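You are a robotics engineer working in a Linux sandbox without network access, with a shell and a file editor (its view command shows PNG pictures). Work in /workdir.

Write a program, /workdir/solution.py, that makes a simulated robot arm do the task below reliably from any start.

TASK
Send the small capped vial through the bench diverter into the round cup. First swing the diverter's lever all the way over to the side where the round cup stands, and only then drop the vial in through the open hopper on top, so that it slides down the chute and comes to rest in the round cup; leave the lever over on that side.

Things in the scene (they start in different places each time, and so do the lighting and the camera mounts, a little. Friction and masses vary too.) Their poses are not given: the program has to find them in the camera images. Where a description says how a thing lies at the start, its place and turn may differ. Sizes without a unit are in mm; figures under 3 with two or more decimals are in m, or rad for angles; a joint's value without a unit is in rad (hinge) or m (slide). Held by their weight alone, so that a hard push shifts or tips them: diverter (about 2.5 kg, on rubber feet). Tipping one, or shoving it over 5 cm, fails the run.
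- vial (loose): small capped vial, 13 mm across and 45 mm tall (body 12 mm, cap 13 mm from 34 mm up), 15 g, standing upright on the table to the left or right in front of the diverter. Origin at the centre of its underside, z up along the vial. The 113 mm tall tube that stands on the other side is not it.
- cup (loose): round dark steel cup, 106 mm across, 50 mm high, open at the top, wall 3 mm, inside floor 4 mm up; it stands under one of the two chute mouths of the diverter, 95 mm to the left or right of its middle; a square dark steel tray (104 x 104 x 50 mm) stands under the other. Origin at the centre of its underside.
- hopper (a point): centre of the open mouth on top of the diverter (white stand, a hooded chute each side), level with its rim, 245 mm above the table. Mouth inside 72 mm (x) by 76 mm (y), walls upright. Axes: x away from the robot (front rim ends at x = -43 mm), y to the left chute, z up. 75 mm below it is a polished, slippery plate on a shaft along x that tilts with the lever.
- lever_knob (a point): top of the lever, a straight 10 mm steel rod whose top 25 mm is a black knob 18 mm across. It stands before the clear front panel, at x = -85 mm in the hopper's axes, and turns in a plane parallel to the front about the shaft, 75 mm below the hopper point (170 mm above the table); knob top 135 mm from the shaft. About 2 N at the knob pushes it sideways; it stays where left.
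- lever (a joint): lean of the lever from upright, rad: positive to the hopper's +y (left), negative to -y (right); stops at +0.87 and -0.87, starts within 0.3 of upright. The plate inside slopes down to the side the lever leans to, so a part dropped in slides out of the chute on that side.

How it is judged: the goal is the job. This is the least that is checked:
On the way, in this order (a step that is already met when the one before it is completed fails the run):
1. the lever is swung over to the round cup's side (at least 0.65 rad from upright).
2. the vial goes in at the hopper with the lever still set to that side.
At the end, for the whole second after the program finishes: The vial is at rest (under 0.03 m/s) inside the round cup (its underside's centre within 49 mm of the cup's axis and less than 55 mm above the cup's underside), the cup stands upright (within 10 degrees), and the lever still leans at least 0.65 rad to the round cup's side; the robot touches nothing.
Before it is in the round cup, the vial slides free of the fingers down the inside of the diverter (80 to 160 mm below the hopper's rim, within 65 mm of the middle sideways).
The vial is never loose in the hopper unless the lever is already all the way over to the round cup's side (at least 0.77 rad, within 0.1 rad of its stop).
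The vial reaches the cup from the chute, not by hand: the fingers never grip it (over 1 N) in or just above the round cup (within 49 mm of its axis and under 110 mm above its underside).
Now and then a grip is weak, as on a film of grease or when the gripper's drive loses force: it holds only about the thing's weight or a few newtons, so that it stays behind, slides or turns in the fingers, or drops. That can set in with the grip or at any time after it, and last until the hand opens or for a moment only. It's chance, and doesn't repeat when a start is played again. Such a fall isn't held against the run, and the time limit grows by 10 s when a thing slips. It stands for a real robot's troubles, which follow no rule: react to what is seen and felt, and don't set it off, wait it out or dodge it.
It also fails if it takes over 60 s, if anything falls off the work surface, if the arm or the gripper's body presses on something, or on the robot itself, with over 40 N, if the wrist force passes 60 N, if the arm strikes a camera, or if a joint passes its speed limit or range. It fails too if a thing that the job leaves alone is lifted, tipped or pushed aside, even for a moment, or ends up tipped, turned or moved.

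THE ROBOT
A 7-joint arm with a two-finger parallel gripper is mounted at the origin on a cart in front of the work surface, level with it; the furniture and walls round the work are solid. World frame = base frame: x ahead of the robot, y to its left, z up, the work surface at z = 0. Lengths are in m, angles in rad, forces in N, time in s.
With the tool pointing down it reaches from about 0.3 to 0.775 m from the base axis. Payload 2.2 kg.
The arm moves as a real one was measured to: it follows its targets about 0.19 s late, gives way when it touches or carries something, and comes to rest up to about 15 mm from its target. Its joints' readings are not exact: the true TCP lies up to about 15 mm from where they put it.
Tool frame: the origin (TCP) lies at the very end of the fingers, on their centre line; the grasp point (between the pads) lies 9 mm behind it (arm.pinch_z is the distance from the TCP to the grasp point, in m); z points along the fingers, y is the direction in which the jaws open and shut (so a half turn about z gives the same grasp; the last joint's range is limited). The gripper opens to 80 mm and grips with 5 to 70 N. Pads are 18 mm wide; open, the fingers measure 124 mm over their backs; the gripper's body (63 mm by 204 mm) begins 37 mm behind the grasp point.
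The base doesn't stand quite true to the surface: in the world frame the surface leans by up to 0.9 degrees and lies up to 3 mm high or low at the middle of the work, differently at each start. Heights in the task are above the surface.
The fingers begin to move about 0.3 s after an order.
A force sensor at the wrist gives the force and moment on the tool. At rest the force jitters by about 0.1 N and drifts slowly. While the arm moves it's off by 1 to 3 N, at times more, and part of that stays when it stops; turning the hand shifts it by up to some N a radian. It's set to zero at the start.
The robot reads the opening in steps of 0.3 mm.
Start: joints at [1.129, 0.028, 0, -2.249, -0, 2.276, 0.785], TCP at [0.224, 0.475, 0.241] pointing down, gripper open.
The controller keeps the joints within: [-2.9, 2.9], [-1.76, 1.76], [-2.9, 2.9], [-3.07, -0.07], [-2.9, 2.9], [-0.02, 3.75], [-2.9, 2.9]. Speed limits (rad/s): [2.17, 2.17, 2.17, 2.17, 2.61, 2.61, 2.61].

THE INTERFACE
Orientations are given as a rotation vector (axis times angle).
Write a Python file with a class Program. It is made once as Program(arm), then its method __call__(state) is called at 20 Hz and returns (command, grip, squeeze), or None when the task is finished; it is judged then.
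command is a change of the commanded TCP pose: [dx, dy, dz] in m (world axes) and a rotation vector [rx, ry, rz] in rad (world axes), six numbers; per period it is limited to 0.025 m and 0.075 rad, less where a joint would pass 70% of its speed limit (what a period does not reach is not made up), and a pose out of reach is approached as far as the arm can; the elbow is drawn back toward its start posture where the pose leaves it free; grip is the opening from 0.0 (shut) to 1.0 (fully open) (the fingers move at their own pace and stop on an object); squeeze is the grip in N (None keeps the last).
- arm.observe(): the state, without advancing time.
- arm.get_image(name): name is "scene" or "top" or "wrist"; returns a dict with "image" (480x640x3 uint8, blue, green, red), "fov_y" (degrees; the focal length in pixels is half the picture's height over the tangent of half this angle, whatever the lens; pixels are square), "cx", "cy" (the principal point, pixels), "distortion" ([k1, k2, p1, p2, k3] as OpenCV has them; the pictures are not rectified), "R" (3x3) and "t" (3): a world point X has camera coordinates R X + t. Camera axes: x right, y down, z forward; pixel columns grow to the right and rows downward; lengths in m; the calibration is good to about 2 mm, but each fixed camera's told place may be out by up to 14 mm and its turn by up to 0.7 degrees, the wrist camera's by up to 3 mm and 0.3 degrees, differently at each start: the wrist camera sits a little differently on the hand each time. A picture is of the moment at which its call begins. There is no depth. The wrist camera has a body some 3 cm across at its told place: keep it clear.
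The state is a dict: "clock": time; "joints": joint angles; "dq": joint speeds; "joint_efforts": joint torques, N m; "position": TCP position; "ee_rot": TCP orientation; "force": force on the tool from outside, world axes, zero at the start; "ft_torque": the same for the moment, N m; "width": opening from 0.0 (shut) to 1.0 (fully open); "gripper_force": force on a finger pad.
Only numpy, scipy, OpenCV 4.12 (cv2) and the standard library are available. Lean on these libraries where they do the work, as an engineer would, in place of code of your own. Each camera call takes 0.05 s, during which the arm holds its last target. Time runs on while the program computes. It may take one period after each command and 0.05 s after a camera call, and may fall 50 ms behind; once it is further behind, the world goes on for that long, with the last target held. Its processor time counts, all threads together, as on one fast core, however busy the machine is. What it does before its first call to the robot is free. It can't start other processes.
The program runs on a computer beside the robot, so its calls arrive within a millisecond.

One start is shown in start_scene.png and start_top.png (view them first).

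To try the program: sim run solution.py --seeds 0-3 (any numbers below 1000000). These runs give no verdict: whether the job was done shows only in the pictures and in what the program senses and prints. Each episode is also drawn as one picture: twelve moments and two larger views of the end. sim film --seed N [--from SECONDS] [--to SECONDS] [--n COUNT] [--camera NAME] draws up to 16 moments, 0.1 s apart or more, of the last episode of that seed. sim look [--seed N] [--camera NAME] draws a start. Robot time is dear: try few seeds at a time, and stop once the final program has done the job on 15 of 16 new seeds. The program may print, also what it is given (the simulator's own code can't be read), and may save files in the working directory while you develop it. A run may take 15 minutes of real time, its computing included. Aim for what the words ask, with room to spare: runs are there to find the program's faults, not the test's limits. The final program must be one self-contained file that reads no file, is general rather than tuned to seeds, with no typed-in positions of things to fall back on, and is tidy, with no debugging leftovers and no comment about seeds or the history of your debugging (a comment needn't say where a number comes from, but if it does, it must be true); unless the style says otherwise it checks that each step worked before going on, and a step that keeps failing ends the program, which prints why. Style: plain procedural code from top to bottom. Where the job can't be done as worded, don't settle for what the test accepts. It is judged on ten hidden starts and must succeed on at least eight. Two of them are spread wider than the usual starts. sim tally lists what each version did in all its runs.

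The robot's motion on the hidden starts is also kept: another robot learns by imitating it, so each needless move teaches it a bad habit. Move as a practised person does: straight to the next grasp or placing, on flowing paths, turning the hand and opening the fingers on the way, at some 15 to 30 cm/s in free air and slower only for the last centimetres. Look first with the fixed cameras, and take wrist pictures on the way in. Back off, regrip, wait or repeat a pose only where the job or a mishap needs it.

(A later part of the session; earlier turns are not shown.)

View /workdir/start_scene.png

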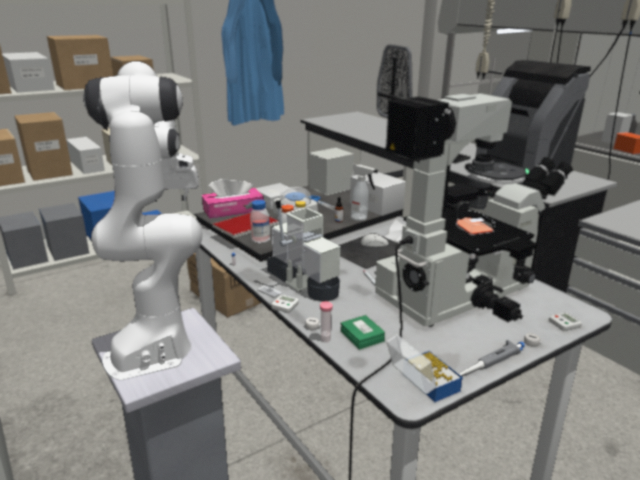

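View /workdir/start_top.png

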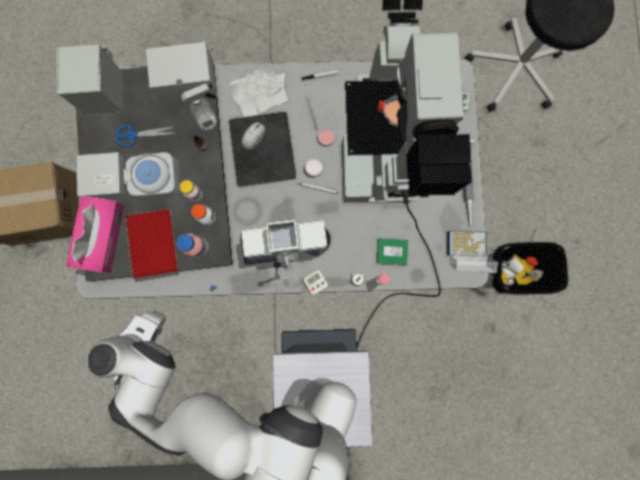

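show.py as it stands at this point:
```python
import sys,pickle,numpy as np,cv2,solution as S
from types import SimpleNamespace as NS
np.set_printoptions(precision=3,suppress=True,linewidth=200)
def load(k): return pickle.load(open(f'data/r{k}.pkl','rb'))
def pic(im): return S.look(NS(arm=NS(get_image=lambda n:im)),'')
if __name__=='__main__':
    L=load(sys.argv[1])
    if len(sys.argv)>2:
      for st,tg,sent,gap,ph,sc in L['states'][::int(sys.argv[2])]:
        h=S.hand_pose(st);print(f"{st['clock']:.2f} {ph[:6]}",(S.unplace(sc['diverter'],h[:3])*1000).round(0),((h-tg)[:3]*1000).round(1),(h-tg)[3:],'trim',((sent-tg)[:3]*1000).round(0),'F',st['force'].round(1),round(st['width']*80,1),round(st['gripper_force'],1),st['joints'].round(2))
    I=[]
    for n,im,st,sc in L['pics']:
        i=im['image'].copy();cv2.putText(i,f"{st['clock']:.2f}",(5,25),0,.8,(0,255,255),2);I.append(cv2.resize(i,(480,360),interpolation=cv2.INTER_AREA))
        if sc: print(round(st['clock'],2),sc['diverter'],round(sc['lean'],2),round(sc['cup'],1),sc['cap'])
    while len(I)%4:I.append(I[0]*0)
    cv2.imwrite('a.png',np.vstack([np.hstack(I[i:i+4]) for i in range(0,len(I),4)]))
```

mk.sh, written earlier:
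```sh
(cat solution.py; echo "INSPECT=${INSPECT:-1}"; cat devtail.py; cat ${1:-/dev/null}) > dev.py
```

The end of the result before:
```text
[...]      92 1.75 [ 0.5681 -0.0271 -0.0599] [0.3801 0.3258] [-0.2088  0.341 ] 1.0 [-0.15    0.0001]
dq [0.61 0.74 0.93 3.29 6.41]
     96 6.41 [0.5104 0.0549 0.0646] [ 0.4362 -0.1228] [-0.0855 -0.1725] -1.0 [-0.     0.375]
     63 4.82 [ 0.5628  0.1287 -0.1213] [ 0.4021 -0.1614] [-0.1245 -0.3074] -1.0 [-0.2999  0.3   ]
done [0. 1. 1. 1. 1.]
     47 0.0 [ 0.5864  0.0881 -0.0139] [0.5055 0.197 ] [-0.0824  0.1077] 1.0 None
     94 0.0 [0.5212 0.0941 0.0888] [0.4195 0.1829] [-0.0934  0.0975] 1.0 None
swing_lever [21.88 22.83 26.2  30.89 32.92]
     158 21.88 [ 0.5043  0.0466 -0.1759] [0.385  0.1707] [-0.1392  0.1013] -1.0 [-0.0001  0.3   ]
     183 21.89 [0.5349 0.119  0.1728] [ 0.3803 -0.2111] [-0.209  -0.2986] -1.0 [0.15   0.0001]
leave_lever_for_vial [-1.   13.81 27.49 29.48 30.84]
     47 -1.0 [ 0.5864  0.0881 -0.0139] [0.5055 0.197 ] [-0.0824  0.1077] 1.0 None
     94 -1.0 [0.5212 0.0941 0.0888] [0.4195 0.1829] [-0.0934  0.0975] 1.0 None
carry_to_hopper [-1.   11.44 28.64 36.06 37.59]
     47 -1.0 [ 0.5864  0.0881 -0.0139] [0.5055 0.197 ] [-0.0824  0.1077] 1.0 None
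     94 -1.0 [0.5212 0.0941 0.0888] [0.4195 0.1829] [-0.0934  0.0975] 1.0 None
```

```bash
cd /workdir; cat > t8.py <<'E'
import numpy as np,solution as S
from types import SimpleNamespace as NS
np.set_printoptions(precision=3,suppress=True)
for d,c in [([0.5864,0.0881,-0.0139],[0.5055,0.197]),([0.5212,0.0941,0.0888],[0.4195,0.1829]),([.61,.08,-.05],[.52,.21])]:
    sc=NS(diverter=np.array([d[0],d[1],.245,0,0,d[2]]),lean=.87,cup=1,cap=np.r_[c,.0395],vial_axis=S.UP,glassware=[(.51,.39,.195,.038)])
    g,r=S.choose_grasp(sc,np.array([0,0,0,0,.3,0]));h=np.array([S.backed_off(S.grasp_pose(sc,*g),x) for x in (0,.03,.05,.08,.11,.14)])
    print(g,r,S.clearance(sc,h),S.strain(h))
E
python3 t8.py; sh mk.sh; sim run dev.py --seeds 6;  sim run dev.py --seeds 16; sh mk.sh d1.py; sim run dev.py --seeds 4
```

```text
[0.   0.45] 0.0 [0.    0.    0.009 0.006 0.006 0.005] [0. 0. 0. 0. 0. 0.]
[0.    0.375] 0.0 [0.    0.    0.009 0.006 0.007 0.011] [0.001 0.    0.    0.    0.    0.   ]
[0.3 0.6] 0.010169916032761038 [0.01  0.01  0.011 0.012 0.017 0.033] [5.197 4.567 3.89  2.588 1.184 0.151]
seed 6: ran (13.87 s, 0.07 s of it while the program computed)
  peaks (forces smoothed over 0.04 s; joint_speed as a share of its limit): {'wrist_N': 2.42, 'joint_speed': 0.62}
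  printed:
    grasp (array([0. , 0.3]), np.float64(0.02250649902699525)) vial [-0.0867 -0.1892 -0.2086]
    lean [-0.9   1.83] cup -4.1
    END at 11.025
    log 2
seed 6 drawn, picture: /workdir/pics/film_7_6.png
1 run
seed 16: ran (13.25 s)
  peaks (forces smoothed over 0.04 s; joint_speed as a share of its limit): {'wrist_N': 2.94, 'joint_speed': 0.64}
  printed:
    grasp (array([0.3, 0.6]), np.float64(0.01177321334916126)) vial [-0.0991  0.1285 -0.2022]
    lean [0.87 1.42] cup 2.8
    END at 10.4
    log 3
seed 16 drawn, picture: /workdir/pics/film_8_16.png
1 run
seed 4: ran (19.55 s, 0.25 s of it while the program computed)
  peaks (forces smoothed over 0.04 s; joint_speed as a share of its limit): {'wrist_N': 28.31, 'joint_speed': 0.55}
  printed:
    grasp (array([0.3  , 0.375]), np.float64(0.0271682627895514)) vial [-0.1249  0.2318 -0.2009]
    lean [0.88 1.71] cup 4.7
    test drop 7.6
    The vial slipped from the fingers.
    grasp (array([0.3  , 0.075]), np.float64(0.02683073082229153)) vial [-0.195   0.1991 -0.2211]
    posture (array([0.4053, 0.2108, 0.0052]), array([-0.9397, -0.342 , -0.    ]))
    grasp (array([0.3491, 0.    ]), np.float64(0.017412313955233065)) vial [-0.1996  0.199  -0.2413]
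    END at 16.7
    log 4
seed 4 drawn, picture: /workdir/pics/film_9_4.png
1 run
```

```bash
cd /workdir; python3 show.py 4 1 | awk '$1>10.5 && $1<13.8' | cut -c1-175; cp a.png b.png; cat > fin.py <<'E'
from show import *
o=[]
for k in sys.argv[1:]:
    L=load(k);n,im,st,sc=L['pics'][-1];p=pic(im)
    u,v=S.project(p,S.place(sc['diverter'],[-.01,np.sign(sc['cup'])*.095,-.21])).astype(int) if n=='wrist' else (320,240)
    i=cv2.getRectSubPix(im['image'],(200,150),(float(u),float(v)));i=cv2.resize((255*(i/255.)**.6).astype('uint8'),None,fx=2.3,fy=2.3,interpolation=cv2.INTER_CUBIC)
    cv2.putText(i,'log '+k,(5,25),0,.8,(0,255,255),2);o.append(i)
while len(o)%4:o.append(o[0]*0)
cv2.imwrite('c.png',np.vstack([np.hstack(o[i:i+4]) for i in range(0,len(o),4)]))
E
python3 fin.py 2 3 4; python3 show.py 2 2 | awk '$1>4.5 && $1<9.5' | cut -c1-175;
```

View /workdir/b.png

View /workdir/c.png

```text
10.55 return [-198.  195. -138.] [-7.  -4.8 40.3] [-0.047  0.067 -0.007] trim [ 2.  5. -2.] F [-0.4  0.4  1. ] 36.0 0.0 [ 0.51  0.13 -0.04 -2.59 -0.01  2.78  0.97]
10.60 return [-198.  196. -141.] [-7.2 -4.5 47.7] [-0.038  0.057 -0.007] trim [ 2.  5. -2.] F [-0.5 -0.   0.6] 36.0 0.0 [ 0.51  0.14 -0.04 -2.58 -0.01  2.77  0.96]
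10.65 return [-198.  197. -145.] [-6.8 -3.5 58.8] [-0.028  0.044 -0.007] trim [ 2.  5. -2.] F [-0.6 -0.   0.9] 36.0 0.0 [ 0.51  0.15 -0.04 -2.57 -0.    2.77  0.95]
10.75 return [-196.  199. -158.] [-4.9 -1.4 51.3] [-0.014  0.021 -0.006] trim [ 2.  5. -3.] F [ 0.3  0.1 -0.3] 36.0 0.0 [ 0.51  0.2  -0.03 -2.54  0.    2.76  0.93]
10.80 return [-196.  200. -167.] [-4.8 -0.9 48.4] [-0.01   0.007 -0.006] trim [ 2.  5. -3.] F [0.6 0.1 0.1] 36.0 0.0 [ 0.51  0.23 -0.03 -2.53  0.    2.77  0.93]
10.85 return [-195.  200. -176.] [-4.3 -0.6 44.6] [-0.008 -0.002 -0.006] trim [ 3.  5. -4.] F [0.3 1.3 0.1] 36.0 0.0 [ 0.51  0.26 -0.03 -2.52  0.01  2.77  0.92]
10.90 return [-195.  201. -185.] [-3.3 -0.2 43.9] [-0.006 -0.007 -0.005] trim [ 3.  5. -4.] F [-0.4  0.9  0.1] 36.0 0.0 [ 0.51  0.28 -0.03 -2.51  0.01  2.79  0.92]
11.00 return [-194.  201. -203.] [-2.5 -0.3 29.8] [-0.004 -0.014 -0.005] trim [ 4.  5. -4.] F [ 0.5  1.2 -0.5] 36.0 0.0 [ 0.51  0.34 -0.02 -2.49  0.01  2.82  0.91]
11.05 return [-194.  201. -210.] [-2.2 -0.6 25.5] [-0.003 -0.018 -0.005] trim [ 4.  6. -5.] F [-0.2  1.3 -0.1] 36.0 0.0 [ 0.5   0.36 -0.02 -2.49  0.01  2.83  0.91]
11.10 return [-194.  201. -216.] [-1.7 -0.7 22. ] [-0.003 -0.019 -0.004] trim [ 4.  6. -5.] F [-0.1  1.  -0.4] 36.0 0.0 [ 0.5   0.38 -0.02 -2.48  0.01  2.84  0.91]
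11.15 return [-193.  201. -222.] [-1.3 -0.6 21.3] [-0.002 -0.02  -0.004] trim [ 4.  6. -5.] F [ 0.3  0.5 -0.2] 36.0 0.0 [ 0.5   0.4  -0.02 -2.48  0.01  2.85  0.91]
11.25 return [-193.  202. -231.] [-0.7 -0.4 13.9] [-0.001 -0.019 -0.003] trim [ 5.  6. -5.] F [ 0.   0.7 -0.6] 36.0 0.0 [ 0.5   0.43 -0.02 -2.47  0.01  2.87  0.91]
11.30 return [-193.  202. -235.] [-0.4 -0.3 11.2] [-0.    -0.019 -0.003] trim [ 5.  6. -5.] F [-0.2  0.6 -0.3] 36.0 0.0 [ 0.5   0.44 -0.01 -2.46  0.01  2.88  0.91]
11.35 grip_v [-192.  202. -238.] [-0.1 -0.1  8.2] [ 0.    -0.018 -0.002] trim [ 5.  6. -5.] F [-0.2  0.5 -0.5] 36.0 0.0 [ 0.49  0.45 -0.01 -2.46  0.01  2.89  0.91]
11.40 grip_v [-192.  203. -239.] [0.2 0.1 7.3] [-0.    -0.016 -0.002] trim [ 5.  6. -5.] F [-2.2 -0.5  1. ] 36.0 0.1 [ 0.49  0.45 -0.01 -2.46  0.01  2.89  0.9 ]
11.45 grip_v [-191.  203. -239.] [0.9 0.5 7.5] [ 0.    -0.013 -0.002] trim [ 4.  6. -5.] F [0.3 1.1 0.6] 36.0 0.0 [ 0.49  0.45 -0.01 -2.46  0.01  2.9   0.9 ]
11.50 grip_v [-191.  203. -239.] [1.2 0.8 7.1] [-0.    -0.011 -0.001] trim [ 4.  6. -6.] F [-7.9 -2.8 16.9] 36.0 8.5 [ 0.49  0.45 -0.01 -2.46  0.01  2.9   0.9 ]
11.55 grip_v [-191.  203. -239.] [1.2 0.8 7.1] [-0.001 -0.011 -0.001] trim [ 4.  6. -7.] F [-4.  -1.4  8.7] 36.0 4.2 [ 0.49  0.45 -0.01 -2.46  0.02  2.9   0.9 ]
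11.60 grip_v [-191.  203. -239.] [1.2 0.8 7.1] [-0.001 -0.011 -0.001] trim [ 4.  5. -8.] F [-4.1 -1.3  9. ] 36.0 4.4 [ 0.49  0.45 -0.01 -2.46  0.02  2.9   0.9 ]
11.65 grip_v [-191.  203. -239.] [1.2 0.8 7.2] [-0.001 -0.011 -0.   ] trim [ 4.  5. -8.] F [-4.4 -1.5  9.8] 36.0 5.0 [ 0.49  0.45 -0.01 -2.46  0.02  2.9   0.9 ]
11.70 grip_v [-191.  203. -239.] [1.2 0.8 7.2] [-0.001 -0.011 -0.   ] trim [ 4.  5. -9.] F [-4.8 -1.3  9.8] 36.0 5.0 [ 0.49  0.45 -0.01 -2.46  0.02  2.9   0.9 ]
11.75 grip_v [-191.  203. -239.] [1.2 0.8 7.1] [-0.001 -0.011  0.   ] trim [  4.   5. -10.] F [-5.  -1.6 10.6] 36.0 5.2 [ 0.49  0.45 -0.01 -2.46  0.02  2.9   0.9 ]
11.80 grip_v [-191.  203. -239.] [1.2 0.8 7.1] [-0.001 -0.01   0.   ] trim [  4.   5. -10.] F [-5.3 -1.7 11.8] 36.0 5.8 [ 0.49  0.45 -0.01 -2.46  0.02  2.9   0.9 ]
11.85 grip_v [-191.  204. -239.] [1.2 0.8 7.1] [-0.001 -0.009  0.   ] trim [  4.   5. -11.] F [-5.9 -2.  13.8] 36.0 6.7 [ 0.49  0.45 -0.01 -2.46  0.02  2.9   0.9 ]
11.90 grip_v [-191.  204. -239.] [1.2 0.8 7.1] [-0.002 -0.008  0.001] trim [  3.   5. -12.] F [-6.6 -2.4 15.6] 36.0 7.8 [ 0.49  0.45 -0.01 -2.46  0.02  2.9   0.9 ]
11.95 grip_v [-191.  204. -239.] [1.2 0.8 7.1] [-0.002 -0.007  0.001] trim [  3.   5. -12.] F [-7.3 -2.5 17.9] 36.0 8.9 [ 0.49  0.45 -0.01 -2.46  0.02  2.91  0.9 ]
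12.00 grip_v [-191.  204. -239.] [1.2 0.8 7.1] [-0.002 -0.005  0.001] trim [  3.   5. -13.] F [-7.2 -2.6 18.2] 36.0 9.0 [ 0.49  0.45 -0.01 -2.46  0.02  2.91  0.9 ]
12.05 grip_v [-191.  204. -239.] [1.2 0.8 7. ] [-0.002 -0.004  0.001] trim [  3.   5. -13.] F [-7.4 -2.7 18.7] 36.0 9.2 [ 0.49  0.45 -0.01 -2.46  0.02  2.91  0.9 ]
12.10 grip_v [-191.  204. -239.] [1.2 0.8 7. ] [-0.002 -0.003  0.001] trim [  3.   5. -14.] F [-7.4 -2.7 18.9] 36.0 9.4 [ 0.49  0.45 -0.01 -2.46  0.02  2.91  0.9 ]
12.15 grip_v [-191.  204. -239.] [1.1 0.8 7. ] [-0.002 -0.002  0.001] trim [  3.   5. -15.] F [-7.5 -2.8 19.3] 36.0 9.6 [ 0.49  0.45 -0.01 -2.46  0.02  2.91  0.9 ]
12.20 grip_v [-191.  204. -239.] [1.1 0.9 7. ] [-0.002 -0.001  0.001] trim [  3.   5. -15.] F [-7.5 -2.5 19.8] 36.0 9.9 [ 0.49  0.45 -0.01 -2.47  0.02  2.92  0.9 ]
12.25 grip_v [-191.  204. -239.] [1.1 0.9 7. ] [-0.002  0.     0.001] trim [  3.   5. -16.] F [-7.4 -2.3 20. ] 36.0 10.1 [ 0.49  0.45 -0.01 -2.47  0.02  2.92  0.9 ]
12.30 grip_v [-191.  204. -239.] [1.1 0.9 7. ] [-0.002  0.001  0.001] trim [  3.   4. -16.] F [-7.7 -2.7 20.7] 36.0 10.3 [ 0.49  0.45 -0.01 -2.47  0.02  2.92  0.9 ]
12.35 grip_v [-191.  204. -239.] [1.1 0.9 7. ] [-0.002  0.002  0.001] trim [  2.   4. -17.] F [-7.7 -2.5 21.2] 36.0 10.5 [ 0.49  0.45 -0.01 -2.47  0.02  2.92  0.9 ]
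12.40 grip_v [-191.  204. -239.] [1.1 0.9 7. ] [-0.002  0.002  0.001] trim [  2.   4. -18.] F [-7.7 -2.8 21.7] 36.0 10.8 [ 0.49  0.45 -0.01 -2.47  0.02  2.92  0.9 ]
12.45 grip_v [-191.  204. -239.] [1.1 0.9 7. ] [-0.002  0.003  0.001] trim [  2.   4. -18.] F [-8.  -2.7 22. ] 36.0 11.0 [ 0.49  0.45 -0.01 -2.47  0.02  2.92  0.9 ]
12.50 grip_v [-191.  204. -239.] [1.1 0.9 7. ] [-0.002  0.003  0.001] trim [  2.   4. -19.] F [-8.  -2.6 22.6] 36.0 11.2 [ 0.49  0.45 -0.01 -2.47  0.02  2.92  0.9 ]
12.55 grip_v [-191.  203. -239.] [1.4 0.  7. ] [-0.003  0.004  0.001] trim [  2.   4. -20.] F [-5.9 -7.4 23. ] 33.9 11.6 [ 0.48  0.45 -0.01 -2.47  0.02  2.92  0.9 ]
12.60 grip_v [-190.  201. -239.] [ 2.1 -1.8  6.9] [-0.007  0.004  0.001] trim [  2.   4. -20.] F [-6.4 -7.4 23.6] 29.9 11.8 [ 0.48  0.45 -0.01 -2.47  0.02  2.92  0.9 ]
12.65 grip_v [-189.  199. -239.] [ 2.9 -4.   6.9] [-0.01   0.004  0.001] trim [  2.   5. -21.] F [-5.9 -8.4 24.4] 25.4 12.1 [ 0.48  0.45 -0.01 -2.47  0.02  2.92  0.9 ]
12.70 grip_v [-188.  197. -239.] [ 3.7 -6.2  6.9] [-0.012  0.003  0.   ] trim [  1.   6. -21.] F [-6.1 -9.8 24.9] 20.4 12.3 [ 0.47  0.45 -0.01 -2.47  0.02  2.92  0.9 ]
12.75 grip_v [-187.  195. -239.] [ 4.4 -8.6  6.8] [-0.014  0.003 -0.   ] trim [  1.   7. -22.] F [ -6.3 -11.2  25.4] 15.6 12.6 [ 0.47  0.45 -0.01 -2.47  0.02  2.93  0.9 ]
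12.80 carry_ [-186.  193. -240.] [  5.1 -10.4   5.4] [-0.014  0.003 -0.   ] trim [  0.   8. -23.] F [-9.5 -2.6 24.1] 12.1 33.5 [ 0.46  0.45 -0.01 -2.47  0.02  2.93  0.89]
12.85 carry_ [-186.  193. -240.] [  5.  -10.3   2.8] [-0.013  0.003 -0.   ] trim [ -0.   9. -23.] F [-6.5 -9.9 25.7] 12.1 28.8 [ 0.46  0.45 -0.01 -2.47  0.02  2.93  0.89]
12.90 carry_ [-186.  193. -240.] [  5.  -10.3  -2.2] [-0.013  0.003 -0.   ] trim [ -1.  10. -24.] F [-6.5 -9.6 25.7] 12.1 29.0 [ 0.46  0.45 -0.01 -2.47  0.02  2.93  0.89]
12.95 carry_ [-186.  194. -239.] [ 5.4 -9.6 -9.1] [-0.012  0.006  0.   ] trim [ -1.  11. -24.] F [ 0.7 -1.5  7.4] 12.3 14.2 [ 0.46  0.45 -0.01 -2.47  0.02  2.93  0.89]
13.00 carry_ [-185.  197. -239.] [  6.1  -6.4 -18.1] [-0.008  0.013  0.002] trim [ -2.  11. -25.] F [ 0.7 -0.5 12.5] 12.8 7.7 [ 0.46  0.45 -0.   -2.47  0.02  2.94  0.89]
13.05 carry_ [-186.  201. -239.] [  6.   -2.6 -28.6] [-0.002  0.017  0.004] trim [ -2.  11. -25.] F [ 0.2  0.1 10.5] 13.1 5.1 [ 0.47  0.45  0.   -2.47  0.02  2.94  0.89]
13.10 carry_ [-187.  204. -239.] [  5.3   0.4 -40. ] [0.004 0.018 0.005] trim [ -3.  10. -25.] F [ 1.9 -3.2  6.2] 12.1 20.4 [ 0.47  0.46  0.   -2.47  0.02  2.94  0.89]
13.15 carry_ [-188.  205. -239.] [  4.9   1.4 -52. ] [0.006 0.018 0.005] trim [ -3.  10. -25.] F [ 1.6 -2.7  4.2] 12.1 20.4 [ 0.47  0.46  0.   -2.47  0.02  2.94  0.89]
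13.20 carry_ [-188.  205. -239.] [  4.6   2.3 -64.3] [0.008 0.018 0.005] trim [ -4.  10. -24.] F [ 0.6  0.5 -0.3] 12.1 20.0 [ 0.47  0.45  0.   -2.47  0.02  2.94  0.89]
13.25 carry_ [-189.  207. -238.] [  3.7   3.6 -76.3] [0.011 0.016 0.006] trim [ -4.   9. -22.] F [-0.1  0.7 -1.1] 12.1 20.0 [ 0.48  0.45  0.01 -2.47  0.02  2.93  0.89]
13.30 carry_ [-190.  208. -235.] [  3.    4.8 -86.8] [0.014 0.012 0.006] trim [ -4.   9. -20.] F [-0.4  1.  -1.4] 12.1 20.0 [ 0.48  0.44  0.01 -2.47  0.02  2.92  0.89]
13.35 carry_ [-190.  209. -229.] [  2.9   6.1 -94.9] [0.016 0.007 0.006] trim [ -4.   8. -17.] F [-1.5  1.  -1.5] 12.1 20.0 [ 0.48  0.43  0.01 -2.47  0.02  2.9   0.89]
13.40 carry_ [-190.  210. -221.] [   3.6    7.4 -100.2] [0.018 0.002 0.006] trim [ -5.   7. -14.] F [-0.9  1.  -2.1] 12.1 20.0 [ 0.48  0.4   0.01 -2.47  0.02  2.87  0.89]
13.45 carry_ [-189.  211. -209.] [   4.9    8.6 -102.7] [ 0.019 -0.002  0.007] trim [ -5.   7. -12.] F [ 0.4  0.8 -1.2] 12.1 20.0 [ 0.48  0.37  0.01 -2.47  0.02  2.84  0.89]
13.50 carry_ [-187.  212. -195.] [   6.6    9.7 -102.6] [ 0.02  -0.004  0.007] trim [-6.  6. -9.] F [-0.6  0.7 -1.7] 12.1 20.0 [ 0.48  0.34  0.01 -2.47  0.02  2.8   0.89]
13.55 carry_ [-186.  213. -179.] [   8.3   10.8 -100.5] [ 0.02  -0.006  0.007] trim [-7.  5. -7.] F [ 0.5  0.5 -0.9] 12.1 20.0 [ 0.48  0.29  0.01 -2.47  0.02  2.75  0.89]
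13.60 carry_ [-184.  213. -161.] [  9.4  12.1 -96.9] [ 0.021 -0.007  0.008] trim [-8.  4. -6.] F [-0.   0.8 -1.1] 12.1 20.0 [ 0.48  0.25  0.01 -2.47  0.02  2.71  0.89]
13.65 carry_ [-184.  213. -143.] [  9.8  13.5 -92.3] [ 0.024 -0.006  0.008] trim [-9.  2. -5.] F [-0.   1.  -0.8] 12.1 20.0 [ 0.48  0.2   0.01 -2.47  0.02  2.66  0.89]
13.70 carry_ [-184.  213. -124.] [  9.3  15.2 -87.4] [ 0.028 -0.006  0.008] trim [-10.   1.  -4.] F [ 0.1  1.6 -0.1] 12.1 20.0 [ 0.48  0.15  0.01 -2.47  0.02  2.61  0.9 ]
13.75 carry_ [-184.  212. -105.] [  7.9  17.  -82.6] [ 0.035 -0.005  0.009] trim [-11.   0.  -4.] F [-0.   0.1  0. ] 12.1 20.0 [ 0.48  0.11  0.   -2.47  0.02  2.57  0.9 ]
10.65 [ 0.581 -0.005  0.249 -0.023  0.005 -0.117] 0.88 4.7 [0.405 0.211 0.004]
10.9 [ 0.581 -0.005  0.249 -0.023  0.005 -0.117] 0.88 4.7 [0.405 0.21  0.004]
11.15 [ 0.581 -0.005  0.249 -0.023  0.005 -0.117] 0.88 4.7 [0.403 0.21  0.004]
4.53 leave_ [-136.  -82.   12.] [11.8 40.9 46.8] [-0.018  0.006  0.005] trim [-6.  1.  4.] F [-0.7 -0.3  1.3] 0.5 0.0 [ 0.13 -0.47 -0.21 -2.8  -0.17  2.65  0.9 ]
4.62 leave_ [-145.  -96.   -0.] [ 1.  45.7 56.2] [-0.021  0.008  0.008] trim [-7.  2.  4.] F [0.2 0.1 1.4] 0.5 0.0 [ 0.1  -0.47 -0.22 -2.83 -0.19  2.68  0.87]
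4.72 leave_ [-151. -114.  -17.] [-8.4 44.3 60.8] [-0.023  0.016  0.013] trim [-6.  3.  4.] F [-0.2 -0.5  0.8] 0.5 0.0 [ 0.07 -0.44 -0.24 -2.87 -0.21  2.75  0.83]
4.83 leave_ [-153. -131.  -36.] [-19.9  47.4  75.1] [-0.025  0.022  0.016] trim [-5.  5.  6.] F [ 0.2 -0.5  0.4] 6.5 0.0 [ 0.04 -0.39 -0.27 -2.89 -0.22  2.83  0.79]
4.97 leave_ [-152. -152.  -66.] [-28.5  33.9  66.5] [-0.019  0.019  0.018] trim [-3.  3.  1.] F [ 0.1 -1.4 -0.1] 21.1 0.0 [ 0.03 -0.28 -0.31 -2.89 -0.23  2.93  0.74]
5.08 leave_ [-149. -162.  -84.] [-40.8  24.9  74.1] [-0.013  0.016  0.021] trim [-1.  2. -0.] F [ 0.3 -1.1  0.2] 30.9 0.0 [ 0.04 -0.2  -0.34 -2.88 -0.19  3.    0.68]
5.22 leave_ [-140. -174. -110.] [-39.5  13.3  63.9] [-0.006  0.003  0.021] trim [ 2. -0. -4.] F [-0.2 -0.8 -0.8] 35.7 0.0 [ 0.08 -0.07 -0.37 -2.84 -0.01  3.07  0.52]
5.33 leave_ [-132. -177. -120.] [-38.2  10.7  71.4] [-0.004 -0.001  0.015] trim [ 5. -2. -9.] F [ 0.2 -1.5 -0.5] 36.0 0.0 [ 0.09 -0.01 -0.34 -2.81  0.12  3.1   0.42]
5.47 leave_ [-118. -175. -134.] [-27.2  11.6  66.9] [0.008 0.004 0.008] trim [  9.  -5. -16.] F [ 1.4 -0.8  0.8] 36.0 0.0 [ 0.03  0.07 -0.22 -2.76  0.33  3.13  0.27]
5.58 leave_ [-111. -175. -146.] [-23.7  12.6  66.2] [0.013 0.006 0.001] trim [ 11.  -7. -23.] F [ 1.  -0.7  1.5] 36.0 0.0 [-0.04  0.13 -0.13 -2.73  0.4   3.17  0.21]
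5.72 leave_ [-105. -179. -168.] [-18.9   9.1  49.8] [ 0.014  0.001 -0.005] trim [ 14.  -8. -29.] F [ 0.3 -0.   0.5] 36.0 0.0 [-0.15  0.22 -0.01 -2.69  0.43  3.21  0.17]
5.83 leave_ [-101. -183. -182.] [-17.2   5.3  40.8] [ 0.008 -0.004 -0.007] trim [ 17.  -9. -30.] F [-0.2 -0.9  0.1] 36.0 0.0 [-0.2   0.27  0.03 -2.66  0.43  3.24  0.17]
5.97 grip_v [ -96. -187. -200.] [-11.9   0.5  22.7] [-0.005 -0.01  -0.006] trim [ 18.  -9. -30.] F [ 0.4 -0.3 -0.2] 36.0 0.0 [-0.25  0.34  0.07 -2.63  0.43  3.27  0.17]
6.08 grip_v [ -92. -188. -207.] [-8.4 -0.9 15.2] [-0.006 -0.012 -0.006] trim [ 20.  -8. -30.] F [ 0.1 -0.6  0.3] 36.0 0.0 [-0.26  0.37  0.08 -2.61  0.42  3.28  0.17]
6.17 grip_v [ -89. -188. -211.] [-5.2 -1.3 11.6] [ 0.    -0.011 -0.005] trim [ 21.  -8. -30.] F [ 0.6 -0.7 -0.1] 36.0 0.0 [-0.27  0.39  0.08 -2.6   0.42  3.28  0.17]
6.28 grip_v [ -86. -188. -212.] [-2.6 -1.4 10.9] [ 0.008 -0.009 -0.004] trim [ 21.  -8. -30.] F [ 0.5 -0.7  0.6] 36.0 0.0 [-0.27  0.4   0.08 -2.59  0.41  3.29  0.17]
6.38 grip_v [ -85. -188. -211.] [-0.9 -1.3 11.3] [ 0.011 -0.006 -0.003] trim [ 21.  -8. -30.] F [ 0.5 -0.4  0.3] 36.0 0.0 [-0.27  0.4   0.08 -2.59  0.39  3.29  0.17]
6.47 grip_v [ -84. -188. -211.] [-0.1 -1.2 11.7] [ 0.011 -0.004 -0.002] trim [ 21.  -8. -30.] F [ 0.2 -0.6  0.1] 36.0 0.0 [-0.28  0.4   0.08 -2.59  0.38  3.29  0.18]
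6.58 grip_v [ -83. -188. -211.] [ 0.5 -1.1 11.9] [ 0.01  -0.003 -0.001] trim [ 21.  -7. -30.] F [ 0.1 -0.6  0.1] 36.0 0.0 [-0.28  0.4   0.08 -2.59  0.37  3.29  0.19]
6.67 grip_v [ -83. -188. -210.] [ 1.1 -0.9 12.1] [ 0.008 -0.002 -0.001] trim [ 21.  -7. -30.] F [ 0.2 -0.6  0.1] 36.0 0.0 [-0.28  0.4   0.08 -2.59  0.36  3.29  0.21]
6.78 grip_v [ -82. -188. -210.] [ 1.6 -0.6 12.2] [ 0.007 -0.001 -0.   ] trim [ 20.  -7. -30.] F [ 0.5 -0.6  0.2] 36.0 0.0 [-0.28  0.4   0.08 -2.59  0.35  3.29  0.22]
6.88 grip_v [ -82. -187. -210.] [ 2.  -0.2 12.2] [ 0.005 -0.001  0.   ] trim [ 20.  -7. -30.] F [ 0.5 -0.7  0.2] 36.0 0.0 [-0.28  0.4   0.08 -2.59  0.34  3.29  0.23]
6.97 grip_v [ -81. -187. -210.] [ 2.4  0.1 12.2] [0.004 0.    0.001] trim [ 20.  -7. -30.] F [ 0.2 -0.6  0.4] 36.0 0.0 [-0.29  0.4   0.08 -2.59  0.33  3.29  0.24]
7.08 grip_v [ -81. -186. -210.] [ 2.8  0.5 12.1] [0.003 0.    0.002] trim [ 19.  -7. -30.] F [ 0.1 -0.6  0.2] 36.0 0.0 [-0.29  0.4   0.08 -2.59  0.32  3.29  0.25]
7.17 grip_v [ -81. -186. -210.] [ 3.1  0.8 12. ] [0.003 0.001 0.002] trim [ 19.  -7. -30.] F [ 0.1 -0.9  0.5] 29.9 0.0 [-0.29  0.4   0.08 -2.59  0.31  3.29  0.25]
7.28 grip_v [ -81. -186. -211.] [ 3.3  1.  11.9] [0.002 0.001 0.003] trim [ 18.  -8. -30.] F [ 0.5 -0.7  0.3] 20.4 0.0 [-0.29  0.4   0.08 -2.59  0.3   3.29  0.26]
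7.38 carry_ [ -81. -186. -211.] [ 3.7  0.8 10.5] [0.001 0.001 0.003] trim [ 17.  -8. -30.] F [ 0.3 -0.7  0.3] 12.3 20.0 [-0.29  0.4   0.08 -2.59  0.29  3.29  0.27]
7.47 carry_ [ -81. -186. -211.] [ 6.  -0.3  3.3] [0.001 0.001 0.002] trim [ 17.  -8. -30.] F [ 0.4 -0.6  0.7] 12.3 20.0 [-0.29  0.4   0.08 -2.59  0.28  3.29  0.28]
7.58 carry_ [ -81. -187. -211.] [ 11.1  -2.3 -11.8] [0.    0.002 0.002] trim [ 16.  -8. -30.] F [ 0.6 -0.6  1.4] 12.3 20.0 [-0.29  0.4   0.08 -2.59  0.27  3.3   0.29]
7.67 carry_ [ -82. -188. -210.] [ 17.6  -5.2 -32.1] [-0.001  0.002  0.001] trim [ 16.  -8. -30.] F [ 1.  -0.6 -0.8] 12.3 20.0 [-0.29  0.4   0.07 -2.59  0.27  3.3   0.29]
7.78 carry_ [ -85. -190. -204.] [ 23.8  -9.6 -49.8] [-0.003  0.009 -0.002] trim [ 15.  -7. -30.] F [ 0.9 -0.8 -0.8] 12.3 20.0 [-0.28  0.38  0.06 -2.61  0.26  3.3   0.29]
7.88 carry_ [ -89. -192. -190.] [ 28.7 -14.1 -62. ] [-0.002  0.015 -0.007] trim [ 14.  -5. -30.] F [ 0.4 -0.6 -0.5] 12.3 20.0 [-0.26  0.33  0.03 -2.63  0.26  3.28  0.3 ]
7.97 carry_ [ -94. -194. -170.] [ 32.8 -18.  -67.9] [ 0.002  0.013 -0.014] trim [ 13.  -3. -30.] F [-0.1 -1.7 -0.7] 12.3 20.0 [-0.18  0.25 -0.05 -2.66  0.22  3.23  0.33]
8.07 carry_ [ -99. -192. -146.] [ 36.1 -20.2 -69.9] [ 0.008  0.014 -0.018] trim [ 10.  -1. -30.] F [ 0.6 -2.3 -0.2] 12.3 20.0 [-0.09  0.16 -0.17 -2.7   0.11  3.17  0.42]
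8.18 carry_ [-106. -184. -121.] [ 34.6 -20.3 -71.6] [ 0.009  0.007 -0.013] trim [  7.  -0. -30.] F [ 1.4 -0.8  0.3] 12.3 20.0 [-0.04  0.06 -0.23 -2.73 -0.02  3.09  0.53]
8.28 carry_ [-115. -176.  -96.] [ 26.7 -23.3 -71.8] [ 0.005 -0.004 -0.007] trim [  5.  -0. -30.] F [ 0.7 -0.3 -0.4] 12.3 20.0 [-0.03 -0.06 -0.24 -2.76 -0.1   3.    0.6 ]
8.38 carry_ [-125. -168.  -68.] [ 15.5 -29.1 -68.4] [ 0.004 -0.011 -0.   ] trim [  2.  -1. -29.] F [-0.6 -1.3  0. ] 12.3 20.0 [-0.03 -0.17 -0.24 -2.78 -0.14  2.9   0.64]
8.47 carry_ [-132. -158.  -40.] [  3.3 -35.4 -61.6] [ 0.006 -0.012  0.006] trim [  1.  -2. -29.] F [-0.1 -0.2  0.4] 12.3 20.0 [-0.03 -0.28 -0.22 -2.79 -0.14  2.8   0.67]
8.57 carry_ [-136. -146.  -13.] [ -9.6 -41.4 -53. ] [ 0.011 -0.006  0.005] trim [ -1.  -3. -30.] F [ 0.1 -0.9  0.9] 12.3 20.0 [-0.03 -0.38 -0.19 -2.79 -0.14  2.71  0.69]
8.68 carry_ [-139. -131.   11.] [-24.8 -44.9 -45.1] [ 0.015  0.004 -0.001] trim [ -1.  -3. -30.] F [ 0.3 -1.4  0.6] 12.3 20.0 [-0.02 -0.46 -0.16 -2.79 -0.14  2.64  0.73]
8.78 carry_ [-139. -113.   32.] [-40.1 -45.1 -35.7] [ 0.014  0.014 -0.004] trim [  0.  -4. -30.] F [-0.2 -0.9  1.5] 12.3 20.0 [-0.01 -0.51 -0.13 -2.77 -0.12  2.58  0.76]
8.88 carry_ [-133.  -95.   50.] [-53.1 -42.4 -23.1] [ 0.013  0.023 -0.006] trim [  2.  -5. -30.] F [-0.6 -0.6  0.8] 12.3 20.0 [ 0.02 -0.52 -0.1  -2.74 -0.1   2.54  0.79]
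9.03 carry_ [-116.  -68.   73.] [-65.7 -34.5  -0.4] [ 0.01   0.035 -0.006] trim [  4.  -5. -30.] F [0.9 0.5 2. ] 12.3 20.0 [ 0.05 -0.5  -0.06 -2.67 -0.06  2.5   0.83]
9.12 carry_ [-102.  -55.   81.] [-69.3 -31.2  12.4] [ 0.008  0.038 -0.006] trim [  7.  -5. -30.] F [-0.6 -0.3  1.1] 12.3 20.0 [ 0.06 -0.46 -0.05 -2.62 -0.05  2.49  0.85]
9.22 carry_ [-83. -43.  84.] [-64.8 -27.2  24. ] [ 0.006  0.037 -0.005] trim [  9.  -5. -30.] F [ 0.2 -1.5  1.4] 12.3 20.0 [ 0.07 -0.4  -0.04 -2.56 -0.03  2.49  0.87]
9.38 carry_ [-53. -26.  77.] [-47.8 -18.5  34.5] [ 0.006  0.017 -0.005] trim [ 12.  -4. -30.] F [ 2.5 -0.6  0.8] 12.3 20.0 [ 0.09 -0.28 -0.02 -2.46 -0.02  2.49  0.89]
9.47 carry_ [-36. -18.  67.] [-35.7 -13.3  35.2] [ 0.005 -0.003 -0.005] trim [ 15.  -3. -30.] F [0.4 0.1 0.5] 12.3 20.0 [ 0.09 -0.21 -0.02 -2.41 -0.01  2.49  0.9 ]
4.83 [ 0.557  0.058  0.249 -0.009  0.009 -0.029] -0.9 -4.1 [ 0.463 -0.131  0.044]
5.08 [ 0.557  0.058  0.249 -0.009  0.009 -0.029] -0.9 -4.1 [ 0.464 -0.131  0.043]
5.33 [ 0.557  0.058  0.249 -0.009  0.009 -0.029] -0.9 -4.1 [ 0.463 -0.128  0.042]
5.58 [ 0.557  0.058  0.249 -0.009  0.009 -0.029] -0.9 -4.1 [ 0.463 -0.127  0.041]
5.83 [ 0.557  0.058  0.249 -0.009  0.009 -0.029] -0.9 -4.1 [ 0.463 -0.128  0.041]
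8.93 [ 0.557  0.058  0.249 -0.009  0.009 -0.029] -0.9 -4.1 [ 0.463 -0.127  0.041]
9.28 [ 0.557  0.057  0.249 -0.01   0.011 -0.03 ] -0.9 -4.1 [ 0.463 -0.129  0.041]
```

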